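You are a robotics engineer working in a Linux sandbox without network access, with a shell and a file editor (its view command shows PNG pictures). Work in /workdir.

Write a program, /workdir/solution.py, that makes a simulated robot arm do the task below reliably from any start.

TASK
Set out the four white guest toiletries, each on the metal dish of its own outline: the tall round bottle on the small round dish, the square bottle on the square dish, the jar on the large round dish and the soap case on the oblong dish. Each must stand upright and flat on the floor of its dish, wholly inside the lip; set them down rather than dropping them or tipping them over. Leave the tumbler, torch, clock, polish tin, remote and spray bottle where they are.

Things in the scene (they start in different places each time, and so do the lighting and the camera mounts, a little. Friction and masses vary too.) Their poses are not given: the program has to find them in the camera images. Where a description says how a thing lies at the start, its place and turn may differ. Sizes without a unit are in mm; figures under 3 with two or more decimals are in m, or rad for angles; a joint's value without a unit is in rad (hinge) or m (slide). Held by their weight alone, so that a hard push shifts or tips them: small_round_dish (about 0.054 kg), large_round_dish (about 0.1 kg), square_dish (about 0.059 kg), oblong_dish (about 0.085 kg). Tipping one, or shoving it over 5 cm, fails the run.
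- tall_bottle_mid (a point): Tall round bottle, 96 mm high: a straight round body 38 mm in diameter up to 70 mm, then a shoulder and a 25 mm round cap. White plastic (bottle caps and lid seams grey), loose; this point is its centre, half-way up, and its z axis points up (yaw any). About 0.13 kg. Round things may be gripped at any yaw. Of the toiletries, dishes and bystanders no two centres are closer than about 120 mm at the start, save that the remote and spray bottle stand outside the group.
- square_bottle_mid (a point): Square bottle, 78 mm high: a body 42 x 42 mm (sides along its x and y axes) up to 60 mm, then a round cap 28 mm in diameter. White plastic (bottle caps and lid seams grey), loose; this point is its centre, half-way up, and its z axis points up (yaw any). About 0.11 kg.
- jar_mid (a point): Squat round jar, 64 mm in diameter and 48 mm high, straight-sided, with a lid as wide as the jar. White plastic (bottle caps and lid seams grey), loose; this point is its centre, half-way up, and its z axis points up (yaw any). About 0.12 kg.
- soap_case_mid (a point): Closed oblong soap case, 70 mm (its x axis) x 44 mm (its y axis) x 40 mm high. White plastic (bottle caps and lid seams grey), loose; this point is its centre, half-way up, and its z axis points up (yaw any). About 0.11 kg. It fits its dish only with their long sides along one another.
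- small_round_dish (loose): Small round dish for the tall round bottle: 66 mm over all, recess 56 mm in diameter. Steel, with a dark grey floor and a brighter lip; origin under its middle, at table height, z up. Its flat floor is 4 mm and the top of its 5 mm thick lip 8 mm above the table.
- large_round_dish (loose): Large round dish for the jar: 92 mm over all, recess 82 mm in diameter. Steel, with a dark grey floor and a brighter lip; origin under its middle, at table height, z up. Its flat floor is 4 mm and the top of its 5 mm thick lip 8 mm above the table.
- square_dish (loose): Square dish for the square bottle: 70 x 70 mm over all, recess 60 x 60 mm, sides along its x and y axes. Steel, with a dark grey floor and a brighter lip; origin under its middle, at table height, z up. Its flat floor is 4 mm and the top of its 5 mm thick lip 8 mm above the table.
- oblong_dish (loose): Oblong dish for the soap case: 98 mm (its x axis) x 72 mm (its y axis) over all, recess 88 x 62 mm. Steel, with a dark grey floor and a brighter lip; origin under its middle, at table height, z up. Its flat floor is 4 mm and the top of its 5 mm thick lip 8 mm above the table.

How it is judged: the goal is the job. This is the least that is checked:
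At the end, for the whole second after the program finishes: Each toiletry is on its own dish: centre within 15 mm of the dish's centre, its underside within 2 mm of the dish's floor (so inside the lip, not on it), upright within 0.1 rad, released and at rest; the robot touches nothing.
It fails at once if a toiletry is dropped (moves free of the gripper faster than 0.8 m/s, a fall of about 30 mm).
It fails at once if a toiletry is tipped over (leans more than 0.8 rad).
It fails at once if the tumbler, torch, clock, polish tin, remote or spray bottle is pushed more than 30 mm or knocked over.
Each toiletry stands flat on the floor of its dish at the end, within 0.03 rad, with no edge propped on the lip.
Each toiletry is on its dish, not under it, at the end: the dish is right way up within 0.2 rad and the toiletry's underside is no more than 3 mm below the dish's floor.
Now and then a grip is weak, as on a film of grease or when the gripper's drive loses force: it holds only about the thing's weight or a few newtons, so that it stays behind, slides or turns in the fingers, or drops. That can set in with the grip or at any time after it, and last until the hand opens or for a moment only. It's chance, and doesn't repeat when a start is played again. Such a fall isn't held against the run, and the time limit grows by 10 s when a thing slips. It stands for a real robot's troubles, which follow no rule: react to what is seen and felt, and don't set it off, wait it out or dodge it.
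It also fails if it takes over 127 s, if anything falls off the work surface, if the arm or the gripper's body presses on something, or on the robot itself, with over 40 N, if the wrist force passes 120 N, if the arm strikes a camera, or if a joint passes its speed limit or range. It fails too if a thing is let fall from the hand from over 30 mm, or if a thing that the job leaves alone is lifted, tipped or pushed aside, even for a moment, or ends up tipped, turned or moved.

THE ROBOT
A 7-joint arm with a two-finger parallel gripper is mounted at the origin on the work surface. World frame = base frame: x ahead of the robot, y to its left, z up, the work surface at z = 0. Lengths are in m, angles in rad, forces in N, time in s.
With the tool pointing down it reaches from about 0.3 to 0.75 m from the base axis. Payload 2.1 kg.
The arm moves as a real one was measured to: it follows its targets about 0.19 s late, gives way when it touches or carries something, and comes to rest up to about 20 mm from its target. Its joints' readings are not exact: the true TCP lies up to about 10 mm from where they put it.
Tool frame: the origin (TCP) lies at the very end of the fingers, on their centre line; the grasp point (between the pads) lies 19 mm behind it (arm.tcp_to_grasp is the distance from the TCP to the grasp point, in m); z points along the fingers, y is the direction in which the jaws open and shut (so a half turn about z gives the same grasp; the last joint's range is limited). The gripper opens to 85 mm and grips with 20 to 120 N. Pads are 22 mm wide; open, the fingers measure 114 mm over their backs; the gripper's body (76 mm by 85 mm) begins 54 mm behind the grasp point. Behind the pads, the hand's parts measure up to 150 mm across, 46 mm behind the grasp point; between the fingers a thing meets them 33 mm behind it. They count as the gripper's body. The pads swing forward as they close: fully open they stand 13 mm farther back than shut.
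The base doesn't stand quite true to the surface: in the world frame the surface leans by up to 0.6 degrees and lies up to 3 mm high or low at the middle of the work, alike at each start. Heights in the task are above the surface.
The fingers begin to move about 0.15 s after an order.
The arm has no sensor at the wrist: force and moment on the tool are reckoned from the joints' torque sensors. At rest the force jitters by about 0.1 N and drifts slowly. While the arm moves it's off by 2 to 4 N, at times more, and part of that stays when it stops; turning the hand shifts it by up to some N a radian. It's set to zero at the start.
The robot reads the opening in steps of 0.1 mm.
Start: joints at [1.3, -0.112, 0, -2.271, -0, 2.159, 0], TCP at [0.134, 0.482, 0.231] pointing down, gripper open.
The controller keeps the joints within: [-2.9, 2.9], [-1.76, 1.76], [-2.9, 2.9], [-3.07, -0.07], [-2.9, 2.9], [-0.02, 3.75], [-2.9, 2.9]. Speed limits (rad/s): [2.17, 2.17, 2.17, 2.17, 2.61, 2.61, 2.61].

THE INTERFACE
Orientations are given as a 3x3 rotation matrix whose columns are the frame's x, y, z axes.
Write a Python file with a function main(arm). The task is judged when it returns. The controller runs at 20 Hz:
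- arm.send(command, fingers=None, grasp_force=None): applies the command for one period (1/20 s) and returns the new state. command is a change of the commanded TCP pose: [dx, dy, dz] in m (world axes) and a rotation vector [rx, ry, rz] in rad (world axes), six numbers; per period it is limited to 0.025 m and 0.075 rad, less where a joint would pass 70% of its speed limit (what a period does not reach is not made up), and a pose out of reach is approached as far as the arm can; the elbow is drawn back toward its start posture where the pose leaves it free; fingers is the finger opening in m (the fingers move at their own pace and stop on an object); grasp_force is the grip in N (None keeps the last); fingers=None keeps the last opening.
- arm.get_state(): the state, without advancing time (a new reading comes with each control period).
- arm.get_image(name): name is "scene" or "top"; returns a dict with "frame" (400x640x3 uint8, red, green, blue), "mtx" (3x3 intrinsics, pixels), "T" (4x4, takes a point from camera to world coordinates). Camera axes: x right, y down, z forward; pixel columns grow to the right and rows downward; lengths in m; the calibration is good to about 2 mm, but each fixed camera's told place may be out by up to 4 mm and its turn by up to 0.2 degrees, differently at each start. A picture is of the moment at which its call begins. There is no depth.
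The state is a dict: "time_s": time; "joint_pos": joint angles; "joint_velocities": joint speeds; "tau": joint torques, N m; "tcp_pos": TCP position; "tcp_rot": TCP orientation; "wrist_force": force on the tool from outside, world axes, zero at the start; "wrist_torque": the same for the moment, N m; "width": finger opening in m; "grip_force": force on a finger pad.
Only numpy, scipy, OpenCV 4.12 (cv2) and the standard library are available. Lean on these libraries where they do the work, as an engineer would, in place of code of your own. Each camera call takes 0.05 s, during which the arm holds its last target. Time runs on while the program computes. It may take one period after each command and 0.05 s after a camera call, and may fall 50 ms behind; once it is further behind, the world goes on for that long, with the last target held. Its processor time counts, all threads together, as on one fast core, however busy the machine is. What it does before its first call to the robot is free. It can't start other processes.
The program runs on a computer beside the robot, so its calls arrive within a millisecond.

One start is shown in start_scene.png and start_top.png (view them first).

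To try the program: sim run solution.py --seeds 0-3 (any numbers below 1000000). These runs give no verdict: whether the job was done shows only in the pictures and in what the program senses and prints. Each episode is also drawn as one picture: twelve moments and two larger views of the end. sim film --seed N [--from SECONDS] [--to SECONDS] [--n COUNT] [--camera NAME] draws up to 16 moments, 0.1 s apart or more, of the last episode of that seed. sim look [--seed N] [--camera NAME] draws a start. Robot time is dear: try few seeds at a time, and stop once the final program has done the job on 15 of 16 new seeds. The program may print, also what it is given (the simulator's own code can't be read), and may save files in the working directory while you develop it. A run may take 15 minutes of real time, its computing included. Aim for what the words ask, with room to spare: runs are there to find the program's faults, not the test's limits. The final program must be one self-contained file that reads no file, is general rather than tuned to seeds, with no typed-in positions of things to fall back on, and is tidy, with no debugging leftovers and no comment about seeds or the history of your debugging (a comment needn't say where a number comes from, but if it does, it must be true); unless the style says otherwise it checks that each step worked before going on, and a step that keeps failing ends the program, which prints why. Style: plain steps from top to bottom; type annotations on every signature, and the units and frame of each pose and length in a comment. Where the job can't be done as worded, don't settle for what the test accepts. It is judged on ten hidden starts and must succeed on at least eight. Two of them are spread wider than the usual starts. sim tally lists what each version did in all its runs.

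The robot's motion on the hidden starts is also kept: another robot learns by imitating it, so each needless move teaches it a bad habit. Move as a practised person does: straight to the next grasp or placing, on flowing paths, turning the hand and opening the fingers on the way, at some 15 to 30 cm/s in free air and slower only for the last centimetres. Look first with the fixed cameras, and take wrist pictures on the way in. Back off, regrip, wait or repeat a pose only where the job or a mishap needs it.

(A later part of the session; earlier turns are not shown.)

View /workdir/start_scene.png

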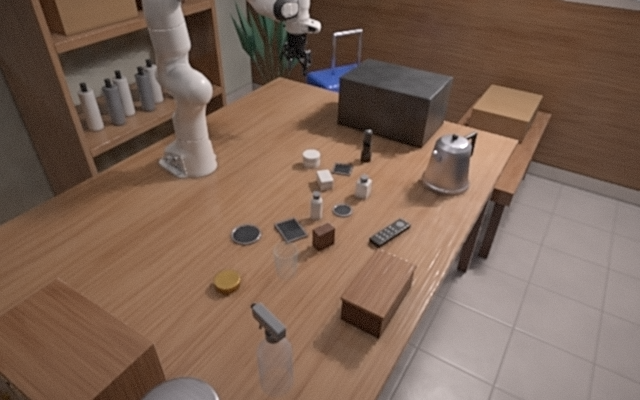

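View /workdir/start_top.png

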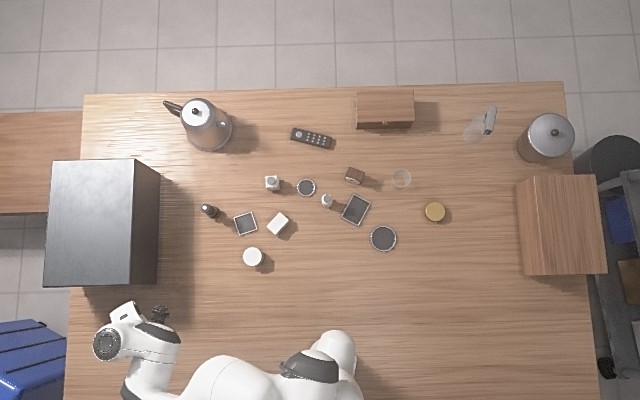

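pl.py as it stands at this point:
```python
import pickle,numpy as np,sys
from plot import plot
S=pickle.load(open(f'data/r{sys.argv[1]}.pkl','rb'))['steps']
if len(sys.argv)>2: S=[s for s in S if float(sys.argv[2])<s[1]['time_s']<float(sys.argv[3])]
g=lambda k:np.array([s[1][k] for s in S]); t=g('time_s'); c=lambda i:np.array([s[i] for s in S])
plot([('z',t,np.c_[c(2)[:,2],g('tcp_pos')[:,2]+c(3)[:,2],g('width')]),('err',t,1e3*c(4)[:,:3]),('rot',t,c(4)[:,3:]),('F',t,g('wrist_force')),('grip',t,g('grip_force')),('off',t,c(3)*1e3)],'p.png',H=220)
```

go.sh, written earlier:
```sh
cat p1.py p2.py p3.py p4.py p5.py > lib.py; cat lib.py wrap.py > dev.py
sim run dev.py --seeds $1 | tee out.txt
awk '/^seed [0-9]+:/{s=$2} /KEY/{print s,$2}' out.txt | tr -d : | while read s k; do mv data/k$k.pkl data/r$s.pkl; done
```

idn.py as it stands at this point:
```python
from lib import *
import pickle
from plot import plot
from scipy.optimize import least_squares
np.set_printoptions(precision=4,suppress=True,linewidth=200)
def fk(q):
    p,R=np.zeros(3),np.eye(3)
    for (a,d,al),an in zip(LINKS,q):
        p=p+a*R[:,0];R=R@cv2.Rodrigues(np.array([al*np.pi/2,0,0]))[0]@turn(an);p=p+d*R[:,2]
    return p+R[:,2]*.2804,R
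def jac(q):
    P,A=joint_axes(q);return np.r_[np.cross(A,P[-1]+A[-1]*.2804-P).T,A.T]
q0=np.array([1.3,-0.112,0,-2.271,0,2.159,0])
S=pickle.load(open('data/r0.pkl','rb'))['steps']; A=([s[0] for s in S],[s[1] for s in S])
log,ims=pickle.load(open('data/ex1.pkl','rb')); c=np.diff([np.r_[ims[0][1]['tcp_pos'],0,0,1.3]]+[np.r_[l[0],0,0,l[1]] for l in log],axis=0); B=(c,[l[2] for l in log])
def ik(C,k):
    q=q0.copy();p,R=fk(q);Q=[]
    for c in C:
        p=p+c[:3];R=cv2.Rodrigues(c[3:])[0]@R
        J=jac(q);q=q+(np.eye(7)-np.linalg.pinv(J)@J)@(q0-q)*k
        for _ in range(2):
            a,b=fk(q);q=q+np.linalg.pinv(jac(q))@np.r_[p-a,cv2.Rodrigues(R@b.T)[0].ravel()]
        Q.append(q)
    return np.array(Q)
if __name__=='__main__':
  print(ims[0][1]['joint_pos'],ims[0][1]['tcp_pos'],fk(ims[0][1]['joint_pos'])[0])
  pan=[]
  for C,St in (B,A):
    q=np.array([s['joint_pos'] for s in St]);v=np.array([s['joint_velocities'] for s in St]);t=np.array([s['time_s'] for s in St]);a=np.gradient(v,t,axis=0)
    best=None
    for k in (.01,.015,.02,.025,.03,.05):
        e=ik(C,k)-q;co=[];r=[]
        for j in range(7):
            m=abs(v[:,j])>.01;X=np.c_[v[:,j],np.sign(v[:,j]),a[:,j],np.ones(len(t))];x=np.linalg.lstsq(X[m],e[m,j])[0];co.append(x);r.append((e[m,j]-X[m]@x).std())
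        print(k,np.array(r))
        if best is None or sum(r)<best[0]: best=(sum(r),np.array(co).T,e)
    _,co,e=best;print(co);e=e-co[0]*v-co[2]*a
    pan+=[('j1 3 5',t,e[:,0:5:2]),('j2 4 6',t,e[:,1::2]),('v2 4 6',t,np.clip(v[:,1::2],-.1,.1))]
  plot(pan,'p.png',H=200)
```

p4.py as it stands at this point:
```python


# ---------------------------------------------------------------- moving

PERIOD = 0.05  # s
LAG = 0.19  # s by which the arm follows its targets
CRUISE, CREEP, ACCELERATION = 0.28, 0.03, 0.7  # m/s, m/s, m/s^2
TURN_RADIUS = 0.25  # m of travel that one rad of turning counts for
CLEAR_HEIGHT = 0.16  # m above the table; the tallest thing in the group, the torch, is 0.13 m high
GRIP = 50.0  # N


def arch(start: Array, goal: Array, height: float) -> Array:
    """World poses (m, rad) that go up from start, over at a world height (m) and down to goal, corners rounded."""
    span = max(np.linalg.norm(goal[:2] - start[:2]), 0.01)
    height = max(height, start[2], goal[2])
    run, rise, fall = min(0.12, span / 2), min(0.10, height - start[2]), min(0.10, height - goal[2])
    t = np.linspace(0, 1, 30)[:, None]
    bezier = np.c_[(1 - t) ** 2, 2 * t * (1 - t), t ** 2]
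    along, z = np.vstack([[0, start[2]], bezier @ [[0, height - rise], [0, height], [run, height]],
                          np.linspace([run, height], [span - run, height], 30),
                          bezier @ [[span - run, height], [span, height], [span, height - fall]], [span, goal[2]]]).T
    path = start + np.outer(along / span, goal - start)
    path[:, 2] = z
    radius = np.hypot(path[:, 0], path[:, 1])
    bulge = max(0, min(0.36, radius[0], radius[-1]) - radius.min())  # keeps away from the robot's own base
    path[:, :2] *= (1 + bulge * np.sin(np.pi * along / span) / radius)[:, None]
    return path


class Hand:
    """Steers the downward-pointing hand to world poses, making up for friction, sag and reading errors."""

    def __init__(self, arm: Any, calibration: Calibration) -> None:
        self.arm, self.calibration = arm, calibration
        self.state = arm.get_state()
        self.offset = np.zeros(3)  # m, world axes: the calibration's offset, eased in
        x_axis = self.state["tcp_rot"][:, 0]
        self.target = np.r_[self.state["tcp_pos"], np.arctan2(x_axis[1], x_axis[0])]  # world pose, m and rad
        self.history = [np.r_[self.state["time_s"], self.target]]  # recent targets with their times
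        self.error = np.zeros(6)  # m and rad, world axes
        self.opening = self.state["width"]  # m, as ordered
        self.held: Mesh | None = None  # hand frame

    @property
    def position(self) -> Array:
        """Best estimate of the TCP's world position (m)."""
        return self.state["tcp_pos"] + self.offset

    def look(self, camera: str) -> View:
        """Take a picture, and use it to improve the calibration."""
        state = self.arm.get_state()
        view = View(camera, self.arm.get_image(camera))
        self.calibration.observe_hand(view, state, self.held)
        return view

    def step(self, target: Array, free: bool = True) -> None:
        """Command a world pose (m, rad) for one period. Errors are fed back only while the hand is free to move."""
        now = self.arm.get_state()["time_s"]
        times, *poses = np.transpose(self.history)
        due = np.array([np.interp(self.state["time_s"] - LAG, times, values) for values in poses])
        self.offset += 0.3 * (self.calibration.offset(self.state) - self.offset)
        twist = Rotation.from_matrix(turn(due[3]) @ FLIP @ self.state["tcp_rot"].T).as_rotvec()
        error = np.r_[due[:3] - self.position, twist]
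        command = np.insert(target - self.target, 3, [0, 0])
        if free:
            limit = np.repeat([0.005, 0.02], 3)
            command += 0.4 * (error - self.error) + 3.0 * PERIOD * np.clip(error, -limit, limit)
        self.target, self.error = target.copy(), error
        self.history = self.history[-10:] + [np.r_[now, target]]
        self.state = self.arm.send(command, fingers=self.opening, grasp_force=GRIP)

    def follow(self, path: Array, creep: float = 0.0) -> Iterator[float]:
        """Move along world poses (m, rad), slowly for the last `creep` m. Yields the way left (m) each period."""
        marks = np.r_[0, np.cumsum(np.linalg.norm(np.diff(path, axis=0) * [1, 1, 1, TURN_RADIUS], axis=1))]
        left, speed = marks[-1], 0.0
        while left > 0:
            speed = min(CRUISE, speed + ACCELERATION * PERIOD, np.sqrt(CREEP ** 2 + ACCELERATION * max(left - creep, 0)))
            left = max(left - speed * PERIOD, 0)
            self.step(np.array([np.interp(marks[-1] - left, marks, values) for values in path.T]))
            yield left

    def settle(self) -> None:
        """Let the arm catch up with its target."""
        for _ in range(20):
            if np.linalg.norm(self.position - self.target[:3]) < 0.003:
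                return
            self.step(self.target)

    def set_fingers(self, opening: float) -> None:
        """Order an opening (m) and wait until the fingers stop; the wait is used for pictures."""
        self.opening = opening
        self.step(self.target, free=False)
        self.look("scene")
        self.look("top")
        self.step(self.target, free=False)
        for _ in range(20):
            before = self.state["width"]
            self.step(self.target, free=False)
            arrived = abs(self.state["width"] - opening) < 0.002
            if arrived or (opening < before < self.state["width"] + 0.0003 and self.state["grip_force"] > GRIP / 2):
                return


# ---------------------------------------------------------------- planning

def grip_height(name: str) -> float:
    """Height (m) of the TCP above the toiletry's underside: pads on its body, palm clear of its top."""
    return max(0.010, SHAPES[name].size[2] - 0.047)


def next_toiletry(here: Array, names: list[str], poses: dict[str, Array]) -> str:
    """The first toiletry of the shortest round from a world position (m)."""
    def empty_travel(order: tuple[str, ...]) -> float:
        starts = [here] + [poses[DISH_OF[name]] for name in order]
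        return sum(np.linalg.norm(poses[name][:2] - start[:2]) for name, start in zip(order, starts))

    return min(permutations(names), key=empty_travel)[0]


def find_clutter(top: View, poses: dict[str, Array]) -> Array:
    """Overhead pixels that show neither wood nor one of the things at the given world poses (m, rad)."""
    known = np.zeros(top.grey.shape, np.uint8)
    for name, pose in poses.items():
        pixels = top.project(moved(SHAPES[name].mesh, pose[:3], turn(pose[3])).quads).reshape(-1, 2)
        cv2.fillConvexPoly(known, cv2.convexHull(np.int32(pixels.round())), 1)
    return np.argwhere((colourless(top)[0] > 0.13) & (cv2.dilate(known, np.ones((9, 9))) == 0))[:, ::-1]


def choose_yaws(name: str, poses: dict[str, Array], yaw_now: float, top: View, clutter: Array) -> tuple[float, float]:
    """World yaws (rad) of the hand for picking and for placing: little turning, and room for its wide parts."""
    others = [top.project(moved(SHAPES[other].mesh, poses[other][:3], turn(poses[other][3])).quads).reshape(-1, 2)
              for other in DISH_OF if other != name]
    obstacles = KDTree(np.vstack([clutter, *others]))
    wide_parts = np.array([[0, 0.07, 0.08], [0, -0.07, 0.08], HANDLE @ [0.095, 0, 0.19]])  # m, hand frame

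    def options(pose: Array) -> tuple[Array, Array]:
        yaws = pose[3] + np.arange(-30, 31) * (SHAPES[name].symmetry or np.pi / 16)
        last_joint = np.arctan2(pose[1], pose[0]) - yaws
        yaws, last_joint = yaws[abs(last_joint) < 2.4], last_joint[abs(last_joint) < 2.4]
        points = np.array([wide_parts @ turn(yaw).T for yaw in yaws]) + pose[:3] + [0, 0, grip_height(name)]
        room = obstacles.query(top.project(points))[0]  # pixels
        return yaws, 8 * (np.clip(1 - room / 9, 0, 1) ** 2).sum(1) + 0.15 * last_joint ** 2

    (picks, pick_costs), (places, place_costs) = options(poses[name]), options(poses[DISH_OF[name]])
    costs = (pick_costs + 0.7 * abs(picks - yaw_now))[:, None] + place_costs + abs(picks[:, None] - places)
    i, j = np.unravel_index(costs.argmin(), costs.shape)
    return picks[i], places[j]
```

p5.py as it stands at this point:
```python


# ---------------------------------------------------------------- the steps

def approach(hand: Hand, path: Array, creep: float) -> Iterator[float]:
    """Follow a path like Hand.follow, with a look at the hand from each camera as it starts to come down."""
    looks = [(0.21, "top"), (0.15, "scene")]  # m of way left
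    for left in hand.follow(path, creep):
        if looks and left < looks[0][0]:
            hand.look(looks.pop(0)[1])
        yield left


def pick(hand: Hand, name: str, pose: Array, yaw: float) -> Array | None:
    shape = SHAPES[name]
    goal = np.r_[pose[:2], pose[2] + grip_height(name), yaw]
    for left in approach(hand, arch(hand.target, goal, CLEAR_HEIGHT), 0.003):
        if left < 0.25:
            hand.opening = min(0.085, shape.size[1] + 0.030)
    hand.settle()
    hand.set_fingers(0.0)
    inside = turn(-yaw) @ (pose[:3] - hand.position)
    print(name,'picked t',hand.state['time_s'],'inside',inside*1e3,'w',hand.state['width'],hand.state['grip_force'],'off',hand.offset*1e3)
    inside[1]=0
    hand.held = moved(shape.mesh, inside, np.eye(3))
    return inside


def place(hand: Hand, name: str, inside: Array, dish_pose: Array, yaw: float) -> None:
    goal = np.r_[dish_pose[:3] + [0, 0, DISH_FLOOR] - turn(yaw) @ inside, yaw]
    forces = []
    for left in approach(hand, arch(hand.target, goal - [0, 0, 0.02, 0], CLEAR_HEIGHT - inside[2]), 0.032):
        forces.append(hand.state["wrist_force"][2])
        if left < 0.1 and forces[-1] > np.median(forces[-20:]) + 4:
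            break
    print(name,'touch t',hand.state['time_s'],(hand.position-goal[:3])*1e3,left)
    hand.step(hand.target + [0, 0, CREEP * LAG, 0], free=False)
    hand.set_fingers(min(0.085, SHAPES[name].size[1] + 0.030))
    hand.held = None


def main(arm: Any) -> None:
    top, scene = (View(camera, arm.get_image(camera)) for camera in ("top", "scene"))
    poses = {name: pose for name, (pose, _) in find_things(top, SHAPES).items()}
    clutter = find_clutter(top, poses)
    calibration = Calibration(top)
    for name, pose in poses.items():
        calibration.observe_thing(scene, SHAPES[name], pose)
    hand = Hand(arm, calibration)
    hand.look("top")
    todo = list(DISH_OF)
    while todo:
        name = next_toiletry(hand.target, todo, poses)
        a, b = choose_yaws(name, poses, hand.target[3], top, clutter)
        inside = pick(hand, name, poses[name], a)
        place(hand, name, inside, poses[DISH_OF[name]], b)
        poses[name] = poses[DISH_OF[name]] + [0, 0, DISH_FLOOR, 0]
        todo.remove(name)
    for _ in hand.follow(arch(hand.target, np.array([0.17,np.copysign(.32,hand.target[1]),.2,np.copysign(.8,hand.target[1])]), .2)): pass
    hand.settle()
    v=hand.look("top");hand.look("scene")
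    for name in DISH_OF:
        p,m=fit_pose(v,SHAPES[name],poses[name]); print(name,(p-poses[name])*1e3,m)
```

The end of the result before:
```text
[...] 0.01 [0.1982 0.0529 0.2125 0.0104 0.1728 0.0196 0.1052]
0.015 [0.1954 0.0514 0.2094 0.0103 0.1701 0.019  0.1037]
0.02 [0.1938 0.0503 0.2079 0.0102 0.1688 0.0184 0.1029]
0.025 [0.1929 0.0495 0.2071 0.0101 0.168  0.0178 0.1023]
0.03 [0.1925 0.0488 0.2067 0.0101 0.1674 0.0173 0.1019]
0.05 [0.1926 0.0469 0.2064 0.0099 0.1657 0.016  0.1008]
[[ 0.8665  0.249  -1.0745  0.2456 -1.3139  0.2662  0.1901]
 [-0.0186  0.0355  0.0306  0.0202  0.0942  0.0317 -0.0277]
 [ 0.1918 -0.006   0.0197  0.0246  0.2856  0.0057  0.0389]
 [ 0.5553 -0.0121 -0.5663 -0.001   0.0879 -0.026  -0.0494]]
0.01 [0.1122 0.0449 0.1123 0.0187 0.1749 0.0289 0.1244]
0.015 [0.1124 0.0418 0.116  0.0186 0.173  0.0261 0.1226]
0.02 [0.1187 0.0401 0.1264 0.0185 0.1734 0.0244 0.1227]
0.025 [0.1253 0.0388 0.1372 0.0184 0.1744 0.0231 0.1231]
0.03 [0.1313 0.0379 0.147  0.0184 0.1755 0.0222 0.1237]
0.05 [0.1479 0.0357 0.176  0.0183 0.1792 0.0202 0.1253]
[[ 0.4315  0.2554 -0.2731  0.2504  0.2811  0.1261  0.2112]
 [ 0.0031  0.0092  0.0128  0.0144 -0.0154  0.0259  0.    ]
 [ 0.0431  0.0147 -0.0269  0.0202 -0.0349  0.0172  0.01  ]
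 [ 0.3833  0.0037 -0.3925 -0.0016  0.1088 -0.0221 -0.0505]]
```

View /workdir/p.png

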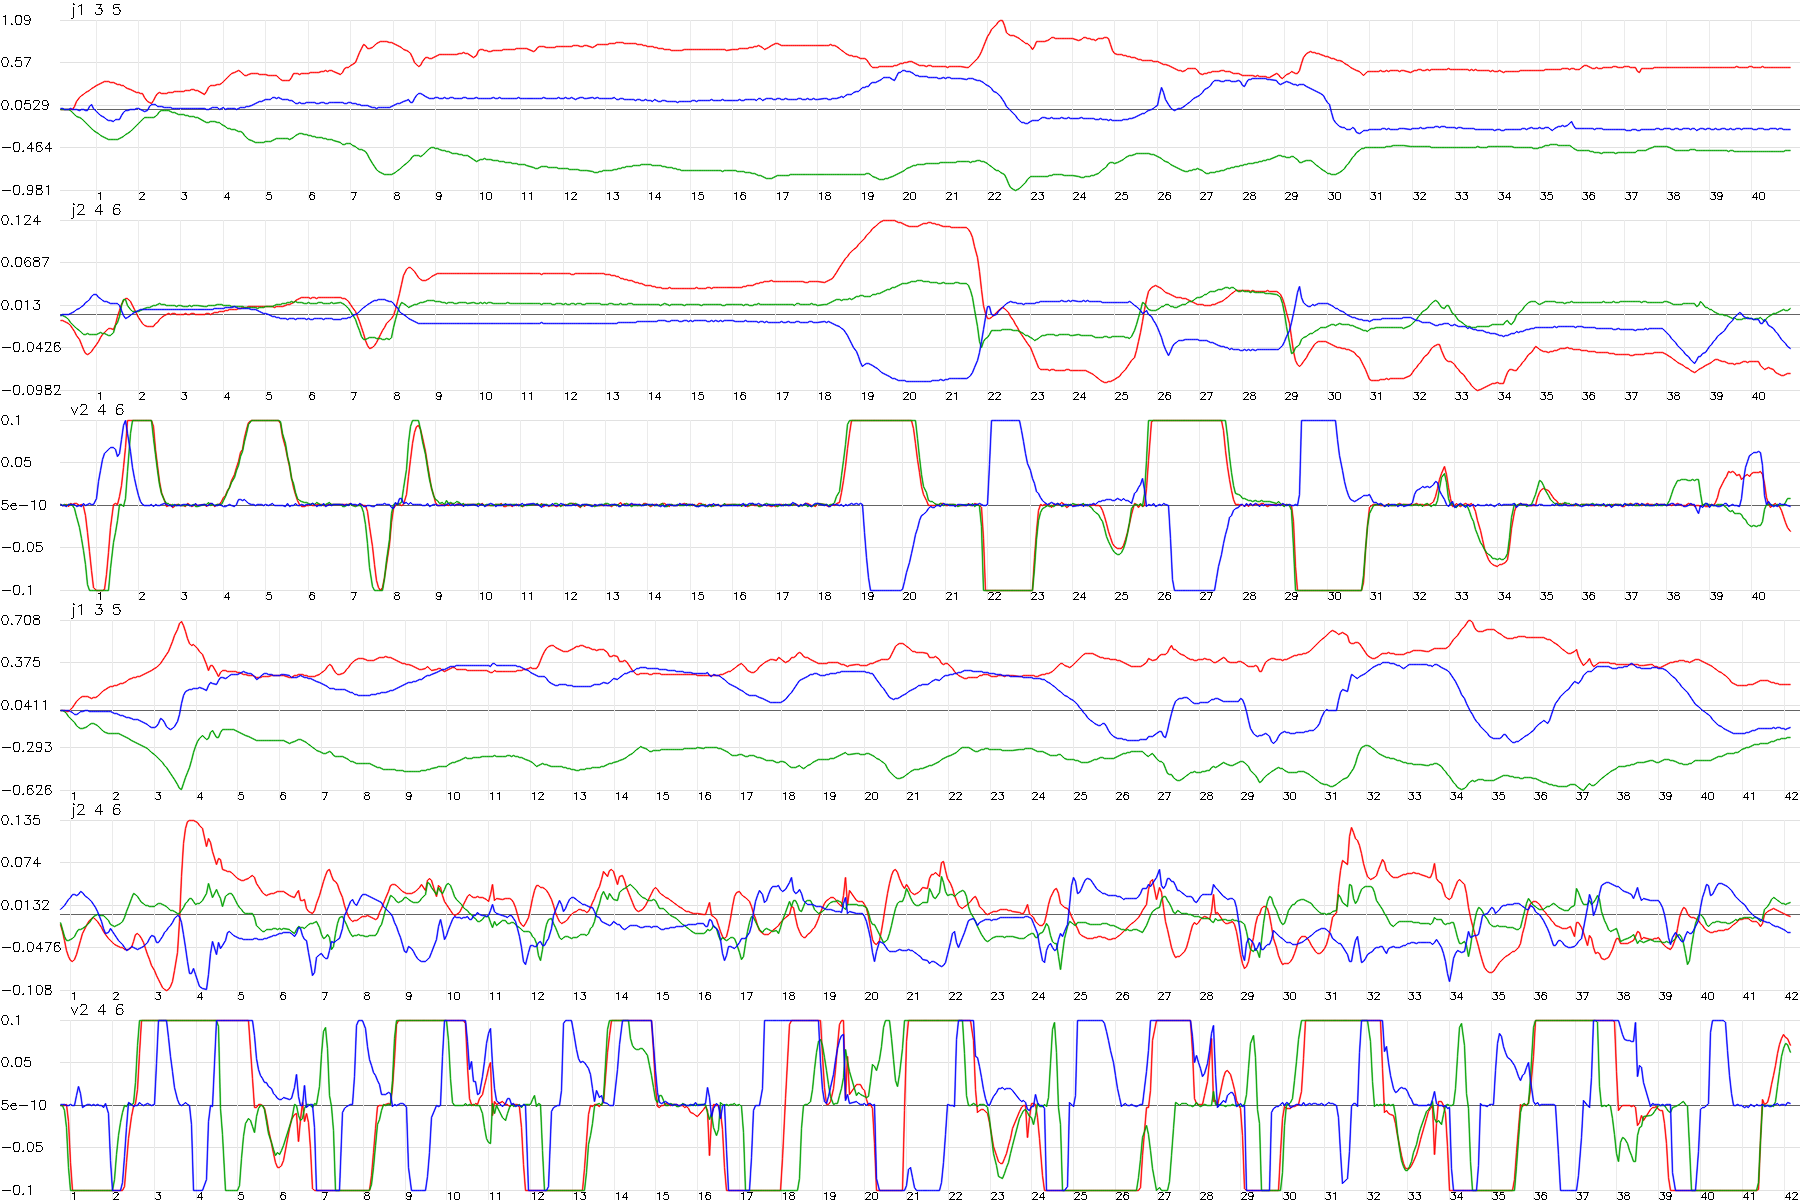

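```bash
cd /workdir; sed -i 's/@(q0-q)\*k/@((q0-q)*[0,0,1,0,0,0,0])*k/; s/(.01,.015,.02,.025,.03,.05)/(.03,.04,.045,.05,.055,.06,.1)/' idn.py; python3 idn.py
```

View /workdir/p.png

```text
[ 1.3    -0.1048  0.     -2.2703 -0.      2.1592 -0.    ] [0.1336 0.4813 0.2281] [0.1336 0.4813 0.2281]
0.03 [0.0223 0.0059 0.0229 0.0077 0.0101 0.0058 0.0057]
0.04 [0.0082 0.0057 0.0093 0.0077 0.0022 0.0057 0.0047]
0.045 [0.0157 0.0056 0.0176 0.0077 0.0026 0.0057 0.0051]
0.05 [0.0229 0.0055 0.0256 0.0077 0.0055 0.0057 0.0057]
0.055 [0.029  0.0054 0.0327 0.0076 0.0083 0.0058 0.0064]
0.06 [0.0343 0.0054 0.0389 0.0076 0.0108 0.0058 0.0071]
0.1 [0.0574 0.0053 0.0693 0.0076 0.0234 0.0058 0.0111]
[[ 0.1325  0.2334  0.0955  0.2429  0.2042  0.2557  0.1728]
 [ 0.0193  0.0192  0.0148  0.0204  0.0132  0.0226  0.0189]
 [ 0.0135  0.0287  0.0173  0.0256  0.0091  0.0143  0.012 ]
 [-0.0074 -0.0169  0.0123 -0.0048  0.0038 -0.0055  0.0025]]
0.03 [0.0686 0.0173 0.0666 0.0179 0.0456 0.0127 0.0293]
0.04 [0.029  0.0143 0.0282 0.0178 0.0208 0.0111 0.0154]
0.045 [0.0183 0.0139 0.0182 0.0178 0.0117 0.0109 0.0109]
0.05 [0.0191 0.0139 0.0197 0.0178 0.0079 0.011  0.0091]
0.055 [0.0274 0.0141 0.0284 0.0178 0.012  0.0111 0.01  ]
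0.06 [0.0369 0.0144 0.0385 0.0178 0.0183 0.0113 0.0125]
0.1 [0.09   0.0171 0.1013 0.0178 0.0542 0.0124 0.0321]
[[ 0.1535  0.21    0.1975  0.2425  0.1604  0.1372  0.1731]
 [ 0.0181  0.0208  0.0051  0.016   0.0142  0.0275  0.0178]
 [ 0.0107  0.0263  0.0236  0.0211  0.0141  0.0158  0.0129]
 [ 0.0085 -0.018  -0.0101 -0.0066  0.0032 -0.0036  0.0026]]
```

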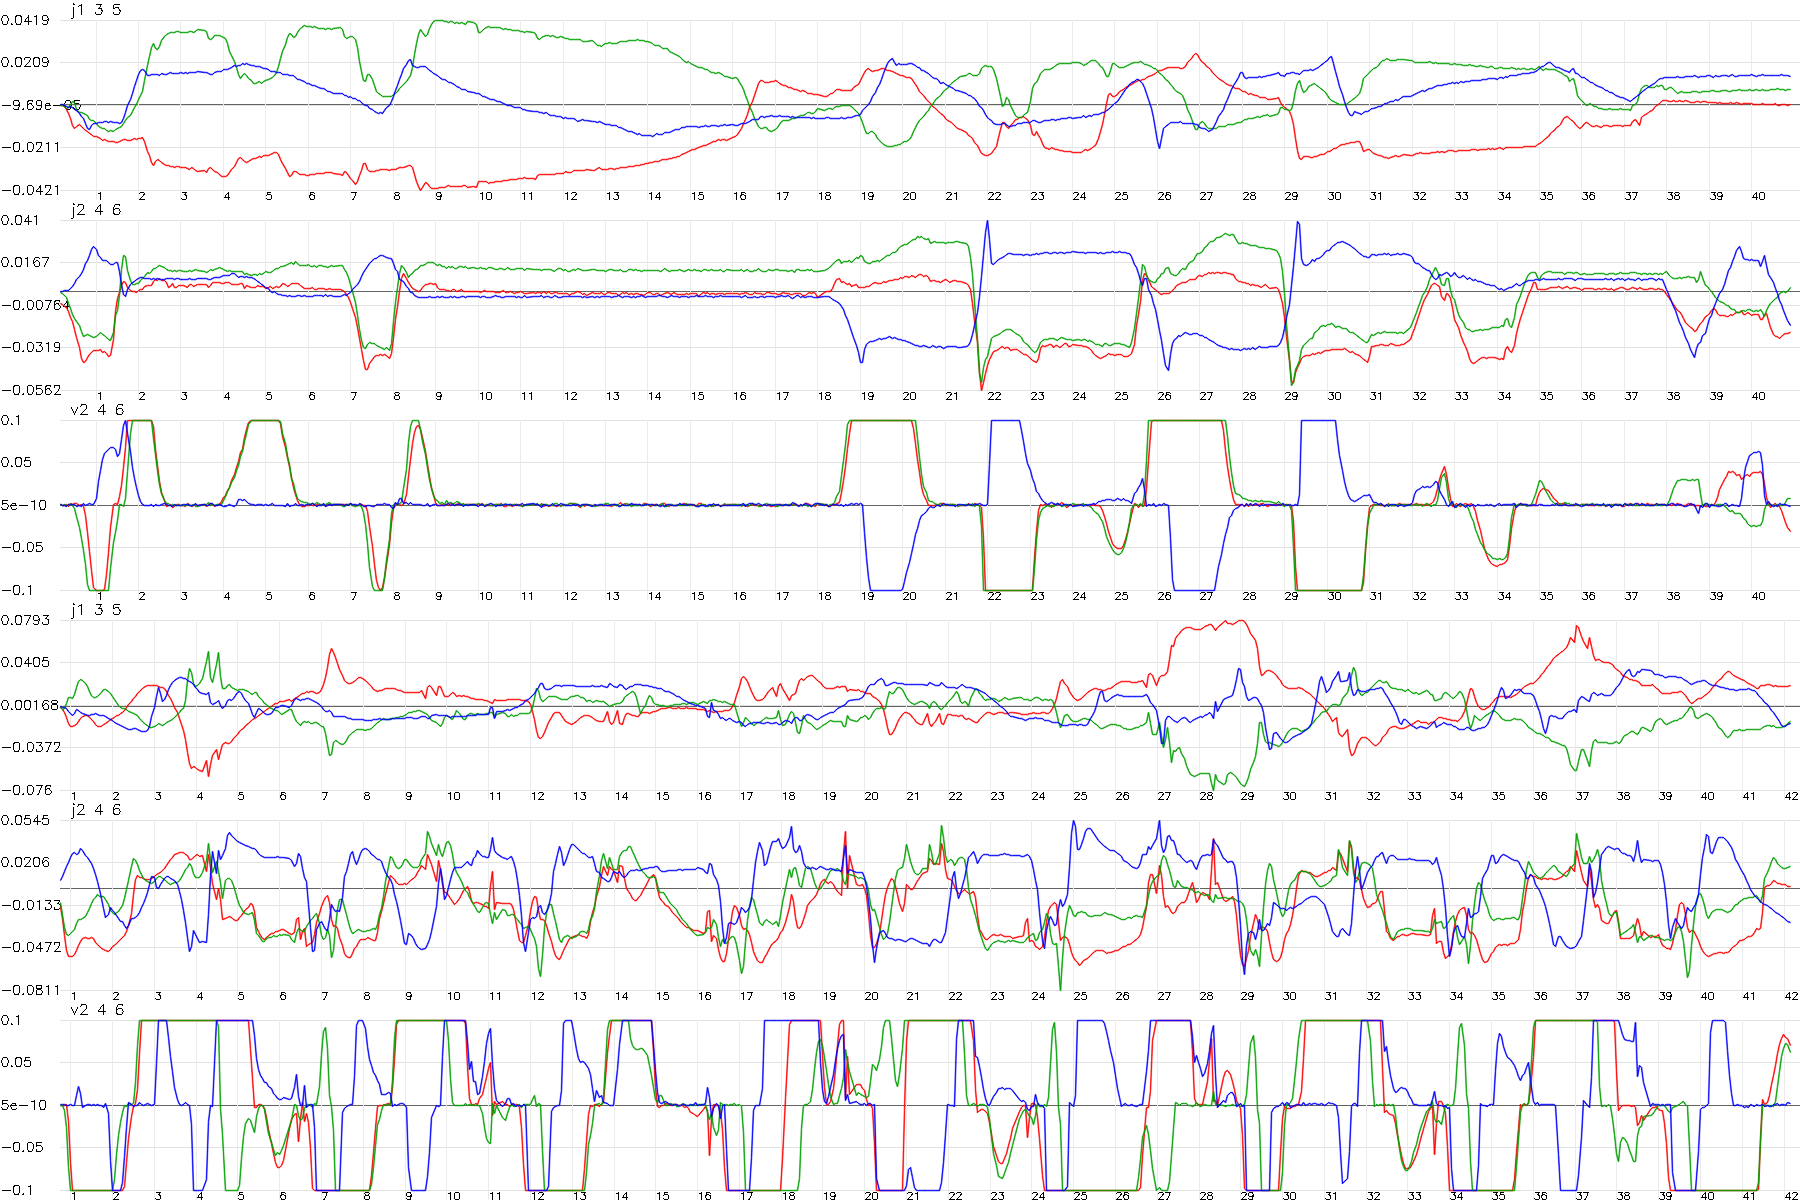

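```bash
cd /workdir; cat > sur.py <<'E'
from idn import *
from scipy.optimize import minimize
class Plant:
    def __init__(s,x,q=None):
        s.tau,s.dl,s.m=x[:21].reshape(3,7);s.c=np.array([0,x[21],0,x[22],0,x[23],0]);s.delay=x[24];s.q=ims[0][1]['joint_pos'].copy();s.v=np.zeros(7);s.H=[q0.copy()]*14
    def adv(s,qt,n=5):
        for _ in range(n):
            s.H=[qt]+s.H[:-1];d=s.delay/.01;i=int(d);u=s.H[i]+(d-i)*(s.H[i+1]-s.H[i])
            f=s.m*s.v/.01+u-s.q-s.c;s.v=(f-np.clip(f,-s.dl,s.dl))/(s.m/.01+s.tau);s.q=s.q+s.v*.01
if __name__=='__main__':
    DS=[(ik(C,k),np.array([s['joint_pos'] for s in St]),np.array([s['time_s'] for s in St])) for (C,St),k in ((B,.041),(A,.047))]
    DS=[(*d,np.array([jac(q) for q in d[1]])) for d in DS]
    def res(x):
        r=[]
        for Q,q,t,J in DS:
            p=Plant(x);o=[];n=np.round(np.diff(t,prepend=t[0]-.05)/.01).astype(int)
            for i in range(len(t)):
                p.adv(Q[i-1],n[i]-5);p.adv(Q[i]);o.append(p.q)
            r.append(np.einsum('nij,nj->ni',J,o-q)*[1,1,1,.25,.25,.25])
        return np.vstack(r)*1e3
    x0=np.r_[[.12,.2,.1,.2,.15,.15,.15],[.018,.02,.012,.02,.013,.025,.018],[.01,.02,.01,.015,.005,.005,.005],-.017,-.005,-.004,.025]
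    r=least_squares(lambda x:np.r_[res(x).ravel(),(x/x0-1)*10],x0,x_scale=abs(x0),diff_step=.01,max_nfev=12,bounds=(np.r_[[1e-4]*21,-1,-1,-1,0],np.r_[[1]*24,.11]))
    print(r.x[:21].reshape(3,7),r.x[21:],res(r.x).std(0));np.save('data/plant.npy',r.x)
E
cat > tune.py <<'E'
from sur import *
X=np.load('data/plant.npy')
G=[[.55,-.3,.012,0],[.62,.25,.015,.5],[.42,.1,.04,.2],[.35,.35,.04,1],[.66,-.1,.03,-.6],[.45,-.15,.03,-.3]]
def run(kp,ki,kd,lag,ff,lim,x=X,dec=.7,sm=3):
    p=Plant(x);qt=q0.copy();cp,cR=fk(qt);tg=np.r_[fk(p.q)[0],1.3];H=[tg]*12;e0=np.zeros(6);I=np.zeros(6);u0=np.zeros(6);fr=np.zeros(7);out=[];al=[];V=[]
    for k,g in enumerate(G):
        path=arch(tg,np.array(g),.17);marks=np.r_[0,np.cumsum(np.linalg.norm(np.diff(path,axis=0)*[1,1,1,.25],axis=1))];left=marks[-1];sp=0;T=[]
        while left>0:
            sp=min(.28,sp+.035,np.sqrt(.03**2+dec*max(left-(.003,.012)[k%2],0)));left=max(0,left-sp*.05);T.append(np.array([np.interp(marks[-1]-left,marks,v) for v in path.T]))
        E=[]
        for t in T+[T[-1]]*10:
            pos,R=fk(p.q);J=jac(p.q);w=np.maximum(0,1-abs(np.arange(12)+1-lag/.05)/sm);due=w@np.array(H)/w.sum()
            e=np.r_[due[:3]-pos,cv2.Rodrigues(turn(due[3])@FLIP@R.T)[0].ravel()];d=np.insert(t-tg,3,[0,0])
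            L=np.repeat([lim,4*lim],3);I=I+ki*.05*np.clip(e,-L,L)
            dq=np.linalg.pinv(J)@d; fr+=np.minimum(abs(dq)/.004,.5)*(np.sign(dq)-fr)
            u=kp*e+I+kd*(e-e0)/.05+ff*J@(fr*[.01,.02,.0,.02,0,.024,.018]);c=d+u-u0;u0=u;e0=e;tg=t;H=[t]+H[:-1]
            cp=cp+c[:3];cR=cv2.Rodrigues(c[3:])[0]@cR;Jt=jac(qt);Ji=np.linalg.pinv(Jt);a,b=fk(qt)
            qt=qt+Ji@np.r_[cp-a,cv2.Rodrigues(cR@b.T)[0].ravel()]-(np.eye(7)-Ji@Jt)[:,2]*qt[2]*.044
            p.adv(qt);E.append(np.r_[g[:3]-fk(p.q)[0],e[3:]]);al.append(np.linalg.norm(c[:3]));V.append(pos)
        E=np.array(E)*1e3;out.append([np.linalg.norm(E[-14:-5,:2],axis=1).max(),np.linalg.norm(E[-7,:2]),E[-12:,2].max(),abs(E[-7,2]),np.linalg.norm(E[-7,3:])])
    return np.r_[np.mean(out,0),np.max(out,0)[:3],max(al)*1e3,np.sqrt((np.diff(V,3,axis=0)**2).mean())/.05**3].round(1)
from multiprocessing import Pool
def f(a):
    x=X.copy();x[24]+=.02
    return a,run(*a),run(*a,x=x)[[0,1,-1]]
with Pool(4) as P:
    for r in P.map(f,[(.4,3,0,.19,0,.005)]+[(kp,ki,kd,lag,ff,.005) for kp,ki,kd in((.4,2,0),(1,3,.04),(1,5,.08),(1.8,4,.1),(1.8,8,.15)) for lag in(.19,.23) for ff in (0,.5,.9)]): print(*r)
E
export OPENBLAS_NUM_THREADS=1; python3 sur.py; python3 tune.py
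```

```text
[[0.0983 0.1516 0.0956 0.1527 0.0804 0.1787 0.1058]
 [0.0021 0.006  0.0016 0.0079 0.0146 0.0123 0.017 ]
 [0.0079 0.0103 0.0037 0.0089 0.0007 0.0063 0.0019]] [-0.0138 -0.0039 -0.0002  0.0997] [3.3098 2.3261 3.3378 1.5867 2.0532 1.2942]
(0.4, 3, 0, 0.19, 0, 0.005) [ 7.4  4.1  4.9  4.   8.2 15.  11.2  9.7 16.   2. ] [8.8 5.4 2. ]
(0.4, 2, 0, 0.19, 0, 0.005) [ 7.4  5.4  4.7  3.2  8.6 14.1 12.   7.7 15.7  1.9] [8.7 6.3 1.9]
(0.4, 2, 0, 0.19, 0.5, 0.005) [ 5.6  4.1  5.1  4.3  6.8 13.7 10.6 10.6 19.6  2.1] [7.2 5.5 2.1]
(0.4, 2, 0, 0.19, 0.9, 0.005) [ 6.5  3.8  5.9  5.2  6.8 14.9  9.2 10.3 23.8  2.5] [7.7 4.7 2.5]
(0.4, 2, 0, 0.23, 0, 0.005) [ 5.2  4.2  2.8  2.3  7.2  9.   8.5  6.1 15.4  1.7] [6.8 5.1 1.8]
(0.4, 2, 0, 0.23, 0.5, 0.005) [ 4.4  2.9  3.7  2.8  6.3  9.3  6.2  7.6 19.1  2. ] [5.1 3.7 2. ]
(0.4, 2, 0, 0.23, 0.9, 0.005) [ 6.5  3.3  5.   4.3  7.4 12.6  6.9  8.3 23.2  2.4] [6.6 3.4 2.5]
(1, 3, 0.04, 0.19, 0, 0.005) [ 4.6  3.   4.   2.7  4.7  9.8  5.8  6.5 17.4  2.7] [6.5 3.6 3.2]
(1, 3, 0.04, 0.19, 0.5, 0.005) [ 4.3  2.8  4.1  3.4  4.6  9.1  5.5  7.1 20.2  2.9] [6.3 3.1 3.4]
(1, 3, 0.04, 0.19, 0.9, 0.005) [ 5.5  4.   4.4  3.8  6.4  9.5  7.1  9.5 24.8  3.5] [6.8 4.1 3.7]
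(1, 3, 0.04, 0.23, 0, 0.005) [ 3.7  1.9  2.4  1.6  3.2  6.2  3.5  4.5 16.4  2.3] [5.1 2.6 2.6]
(1, 3, 0.04, 0.23, 0.5, 0.005) [ 3.4  1.6  2.8  1.9  2.9  6.1  3.4  4.6 19.7  2.6] [4.5 2.5 2.9]
(1, 3, 0.04, 0.23, 0.9, 0.005) [ 5.2  3.2  3.5  2.9  5.7  8.1  5.1  8.1 23.9  3.2] [6.2 4.1 3.4]
(1, 5, 0.08, 0.19, 0, 0.005) [ 7.   2.3  3.9  3.   8.6 14.5  4.1  6.1 24.7  8.9] [8.6 5.6 6.2]
(1, 5, 0.08, 0.19, 0.5, 0.005) [ 7.9  3.1  4.1  3.3 10.1 15.3  7.2  6.2 25.6  9.4] [14.   7.9 11.4]
(1, 5, 0.08, 0.19, 0.9, 0.005) [ 8.6  5.   4.7  3.5  9.7 13.9  9.2  9.6 27.4  9.2] [ 346.8  273.2 4507.5]
(1, 5, 0.08, 0.23, 0, 0.005) [ 5.7  3.1  2.7  1.8  6.9 12.3 11.4  4.8 21.5  7.6] [7.4 3.4 5.5]
(1, 5, 0.08, 0.23, 0.5, 0.005) [ 6.7  2.7  2.6  1.8  8.2 14.7  4.8  4.2 27.3  9.6] [6.4 4.  5.4]
(1, 5, 0.08, 0.23, 0.9, 0.005) [ 6.8  4.3  3.2  3.1  8.6 10.9  6.3  6.5 24.1  7.2] [ 236.6  199.4 3032. ]
(1.8, 4, 0.1, 0.19, 0, 0.005) [ 1184.2   461.    341.9   300.7  2020.4  1258.3   674.3   556.6  8609.  11261.5] [ 1078.    639.8 10708.1]
(1.8, 4, 0.1, 0.19, 0.5, 0.005) [  968.2   595.9   269.2   467.4  2396.   1254.    805.7   537.5  9213.3 11014.5] [ 1109.1   637.8 11008.9]
(1.8, 4, 0.1, 0.19, 0.9, 0.005) [ 1038.6   684.5   387.8   370.1  1431.6  1279.    779.3   674.7 10166.4 11211. ] [ 1132.3   452.7 11440.8]
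(1.8, 4, 0.1, 0.23, 0, 0.005) [ 1110.6   590.3   386.3   352.7  2388.   1382.   1005.5   595.   9057.2 11307.2] [ 1168.    880.1 10943.3]
(1.8, 4, 0.1, 0.23, 0.5, 0.005) [ 1112.3   829.9   356.5   418.2  1877.5  1457.9  1457.9   537.7  8179.9 10681.7] [ 1123.9   506.9 11168.2]
(1.8, 4, 0.1, 0.23, 0.9, 0.005) [ 1214.8   625.3   204.8   609.9  1981.7  1375.7   802.    567.   9741.9 12610.3] [ 1072.9   634.7 11635.2]
(1.8, 8, 0.15, 0.19, 0, 0.005) [ 1038.1   837.6   442.7   240.   2336.   1307.   1142.    620.1 11665.  11634. ] [ 1233.8   718.7 11447.2]
(1.8, 8, 0.15, 0.19, 0.5, 0.005) [ 1112.6   672.1   261.1   712.8  2429.   1431.9  1133.8   461.  12622.  11377.4] [ 1085.7   735.6 11762. ]
(1.8, 8, 0.15, 0.19, 0.9, 0.005) [ 1057.4   776.9   361.5   330.3  1937.6  1441.8  1052.2   635.4 12565.4 11707.3] [ 1140.9   721.9 10858.1]
(1.8, 8, 0.15, 0.23, 0, 0.005) [ 1228.9   605.7   240.1   353.   1999.6  1367.4   906.7   434.7 11999.9 11810.3] [ 1242.9   486.1 11524.7]
(1.8, 8, 0.15, 0.23, 0.5, 0.005) [ 1079.6   566.9   213.6   372.6  2159.2  1252.9   812.1   546.4 12137.9 11665.4] [  980.4   683.3 11147.7]
(1.8, 8, 0.15, 0.23, 0.9, 0.005) [ 1120.5   699.    383.6   315.8  2059.3  1276.5  1061.8   568.2 11313.  11466.1] [  950.4   853.6 11643.4]
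```

```bash
cd /workdir; python3 - <<'E'
s=open('p4.py').read()
s=s.replace("LAG = 0.19  # s by which the arm follows its targets","LAGS = np.linspace(0.15, 0.31, 5)  # s: the arm is expected at the mean of its targets this long ago")
s=s.replace("- LAG, times, values) for","- LAGS, times, values).mean() for").replace("0.4 * (error","0.9 * (error")
s=s.replace('''            speed = min(CRUISE, speed + ACCELERATION * PERIOD, np.sqrt(CREEP ** 2 + ACCELERATION * max(left - creep, 0)))
''','''            speed = min(CRUISE, speed + ACCELERATION * PERIOD, CREEP + 2.8 * max(left - creep, 0))
''')
open('p4.py','w').write(s)
s=open('p5.py').read()
s=s.replace("CREEP * LAG","0.006").replace("0.003):","0.0):").replace("0.032","0.026")
open('p5.py','w').write(s)
E
bash go.sh 1-4; python3 pl.py 1
```

View /workdir/p.png

```text
seed 1: ran (34.48 s, 0.68 s of it while the program computed)
  peaks (forces smoothed over 0.04 s; joint_speed as a share of its limit): {'wrist_N': 17.46, 'joint_speed': 0.61}
  printed:
    jar picked t 4.175 inside [  3.6   3.3 -10. ] w 0.063027 55.10426938533783 off [-2.1  7.4  3.2]
    jar touch t 6.775 [-0.2  3.2  2.5] 0.013625333757686806
    square bottle picked t 10.525 inside [ -3.8  -2.6 -34. ] w 0.041422 52.338332533836365 off [-3.6  7.   4.9]
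    square bottle touch t 14.225 [-0.4  1.4 -1.7] 0.012865341768135079
    soap case picked t 19.625 inside [ 1.1 -2.1 -6.4] w 0.043508 51.921433210372925 off [ 0.1 11.   1.1]
    soap case touch t 22.375 [-0.1 -0.2 -0.8] 0.012373564618109059
    tall bottle picked t 26.425 inside [  2.2   2.7 -46.6] w 0.036504999999999996 50.05560745485127 off [-0.7 12.4  0. ]
    tall bottle touch t 29.325 [-1.  -0.7 -0.4] 0.016719665999102882
    tall bottle [ 4.8 -7.   0.   0. ] 0.4680640490267992
    square bottle [  1.8  -5.3   0.  -96.1] 0.6686259786746976
    jar [-2.5  6.1  0.   0. ] 0.08009069070531508
    soap case [  0.6  -0.4   0.  -19.4] 0.12874458700156177
    KEY 907996 t 33.2
seed 2: ran (33.26 s, 0.56 s of it while the program computed)
  peaks (forces smoothed over 0.04 s; joint_speed as a share of its limit): {'wrist_N': 17.95, 'joint_speed': 0.5}
  printed:
    square bottle picked t 3.9083 inside [ -1.4  -3.1 -26.4] w 0.041422 53.38382363319397 off [5.3 2.1 3.7]
    square bottle touch t 6.6583 [ 0.1  0.7 -2.5] 0.007682784369833204
    soap case picked t 10.9083 inside [ -3.6   1.9 -12.1] w 0.043508 53.92731249332428 off [6.8 2.9 4.4]
    soap case touch t 15.3083 [ 3.9  2.8 -3.7] 0.012705445018069684
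    jar picked t 18.7583 inside [ 0.6  2.5 -5.3] w 0.063027 55.668100118637085 off [10.8  2.   1.2]
    jar touch t 21.3583 [-0.3 -0.5 -0.8] 0.007948841078931304
    tall bottle picked t 25.2083 inside [ -3.    0.4 -51.1] w 0.036356 50.356373047688976 off [9.8 3.7 2.6]
    tall bottle touch t 28.8083 [ 0.5 -1.5 -2.1] 0.011459580376443531
    tall bottle [1.4 6.2 0.  0. ] 0.33942297412865857
    square bottle [-2.9 -0.5  0.  25. ] 0.39756041546262827
    jar [0.9 2.2 0.  0. ] 0.11424951787948222
    soap case [2.6 6.4 0.  4.6] 0.13552447507067586
    KEY 941171 t 32.0
seed 3: ran (34.26 s, 0.66 s of it while the program computed)
  peaks (forces smoothed over 0.04 s; joint_speed as a share of its limit): {'wrist_N': 13.56, 'joint_speed': 0.49}
  printed:
    soap case picked t 5.4583 inside [ 1.3 -1.3 -7.3] w 0.043508 51.53100550174713 off [-0.8 -3.3  3.2]
    soap case touch t 9.1083 [ 1.   2.5 -1.5] 0.012717161735336362
    square bottle picked t 13.0583 inside [ -2.6   0.4 -28.6] w 0.041422 52.456979155540466 off [ 1.4  0.4 -0.6]
    square bottle touch t 16.0083 [ 1.5  0.3 -2.3] 0.008491316402630055
    tall bottle picked t 19.8583 inside [  1.3   4.9 -48.9] w 0.036356 50.01847080420703 off [0.  0.4 1.3]
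    tall bottle touch t 23.7583 [ 5.7  3.4 -0.9] 0.010993466605962118
    jar picked t 27.2083 inside [-0.4  0.7 -5.3] w 0.063176 55.39883852005005 off [ 4.3  0.8 -2.1]
    jar touch t 29.7583 [-3.8  0.8 -2.8] 0.013556693599132155
    tall bottle [ 1.6 -4.5  0.   0. ] 0.11145724964185938
    square bottle [ 6.5  2.6  0.  11.4] 0.3185774239478843
    jar [1.5 1.3 0.  0. ] 0.12546180744495267
    soap case [ 5.6  1.5  0.  16.4] 0.08608602322436096
    KEY 936115 t 33.0
seed 4: ran (34.39 s, 0.69 s of it while the program computed)
  peaks (forces smoothed over 0.04 s; joint_speed as a share of its limit): {'wrist_N': 26.95, 'joint_speed': 0.44}
  printed:
    jar picked t 5.0667 inside [-2.4 -1.3 -9.5] w 0.063027 55.06101429462433 off [-0.4 -0.1  3.4]
    jar touch t 7.5667 [-1.6  1.8 -2. ] 0.014353810979068531
    soap case picked t 11.8667 inside [ -4.3   7.6 -25.4] w 0.042912 58.53924387716688 off [-2.9  0.7  3.7]
    soap case touch t 16.5667 [1.6 0.1 1.1] 0.013834878870679936
    tall bottle picked t 19.8167 inside [ -1.2   1.5 -46.4] w 0.036356 49.9862624052912 off [-2.2  1.7  0.4]
    tall bottle touch t 22.2167 [-0.8  0.3 -0.1] 0.011855719412304922
    square bottle picked t 25.5667 inside [  1.9   3.6 -29.8] w 0.041422 52.40847051143646 off [-0.5  3.5 -1.1]
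    square bottle touch t 30.1667 [ 4.7 -2.3 -2.4] 0.010839988657254003
    tall bottle [ 1.7 -1.1  0.   0. ] 0.12851312126746686
    square bottle [ -0.8   2.3   0.  -43.3] 0.2781845206756223
    jar [-3.6  1.2  0.   0. ] 0.11880701590716443
    soap case [ -2.3  -3.5   0.  -36.5] 0.14061775869483445
    KEY 907437 t 33.0
seed 1 drawn, picture: /workdir/pics/film_22_1.png
seed 2 drawn, picture: /workdir/pics/film_22_2.png
seed 3 drawn, picture: /workdir/pics/film_22_3.png
seed 4 drawn, picture: /workdir/pics/film_22_4.png
4 run
```

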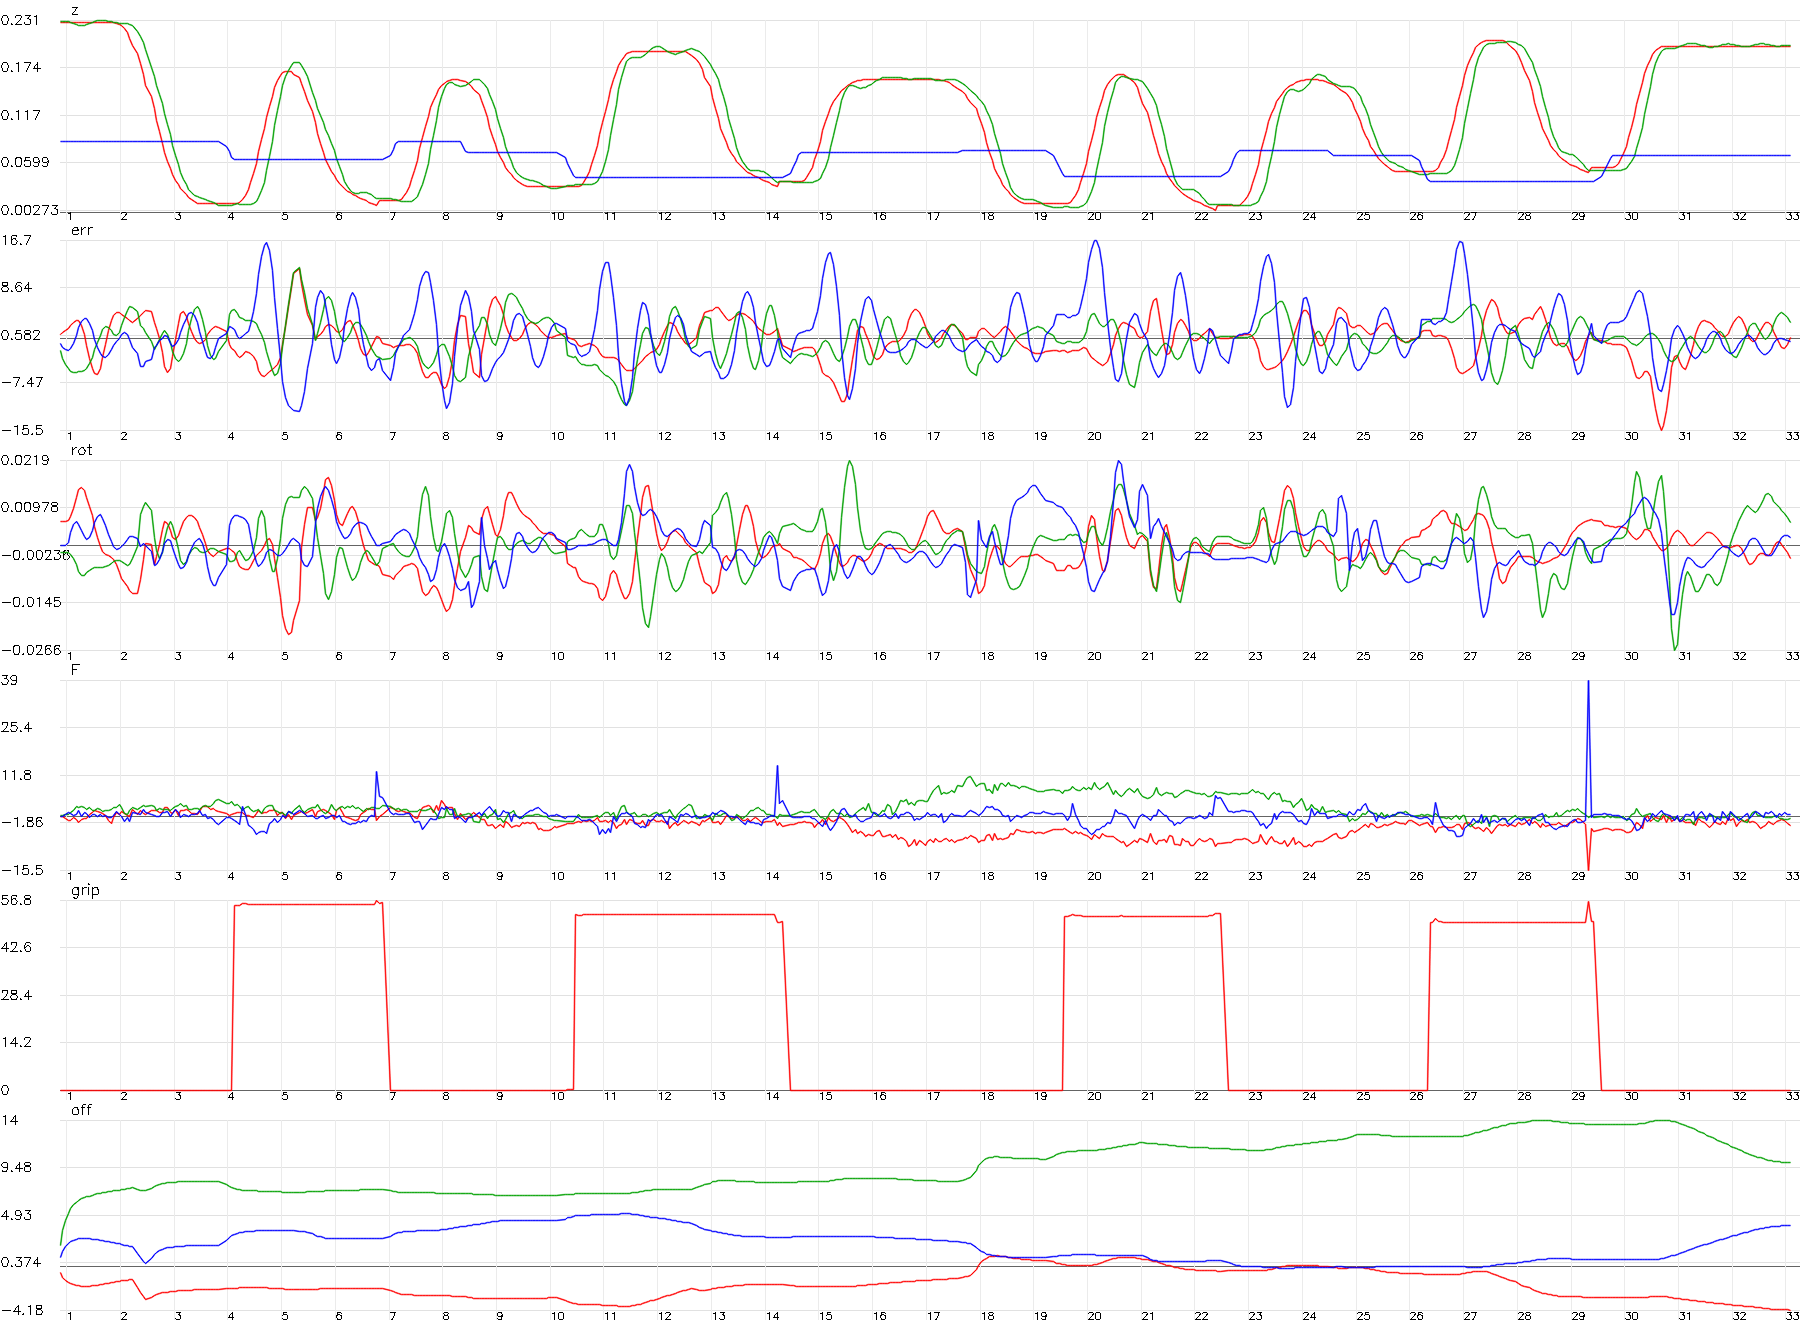

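```bash
cd /workdir; sim film --seed 4 --from 9.8 --to 12.8 --n 6; python3 - <<'E'
import pickle,numpy as np,cv2
from scipy.spatial.distance import pdist
print([round(pdist([p[:2] for p,_ in f.values()]).min(),3) for f in pickle.load(open('data/F.pkl','rb'))])
I=pickle.load(open('data/r4.pkl','rb'))['ims']
a=[i[2]['frame'][150:210,215:295] for i in I if i[0]=='top']; b=[i[2]['frame'][135:195,345:425] for i in I if i[0]=='scene' and 9<i[1]['time_s']<13]
cv2.imwrite('z.png',cv2.resize(np.hstack([a[0],a[-1]]+b),None,fx=5,fy=5,interpolation=cv2.INTER_CUBIC)[...,::-1])
E
```

View /workdir/z.png

```text
picture: /workdir/pics/part_0_4.png
[np.float64(0.083), np.float64(0.138), np.float64(0.102), np.float64(0.12), np.float64(0.083), np.float64(0.098), np.float64(0.1), np.float64(0.117), np.float64(0.115), np.float64(0.083), np.float64(0.123), np.float64(0.114), np.float64(0.144), np.float64(0.097), np.float64(0.128), np.float64(0.109)]
```

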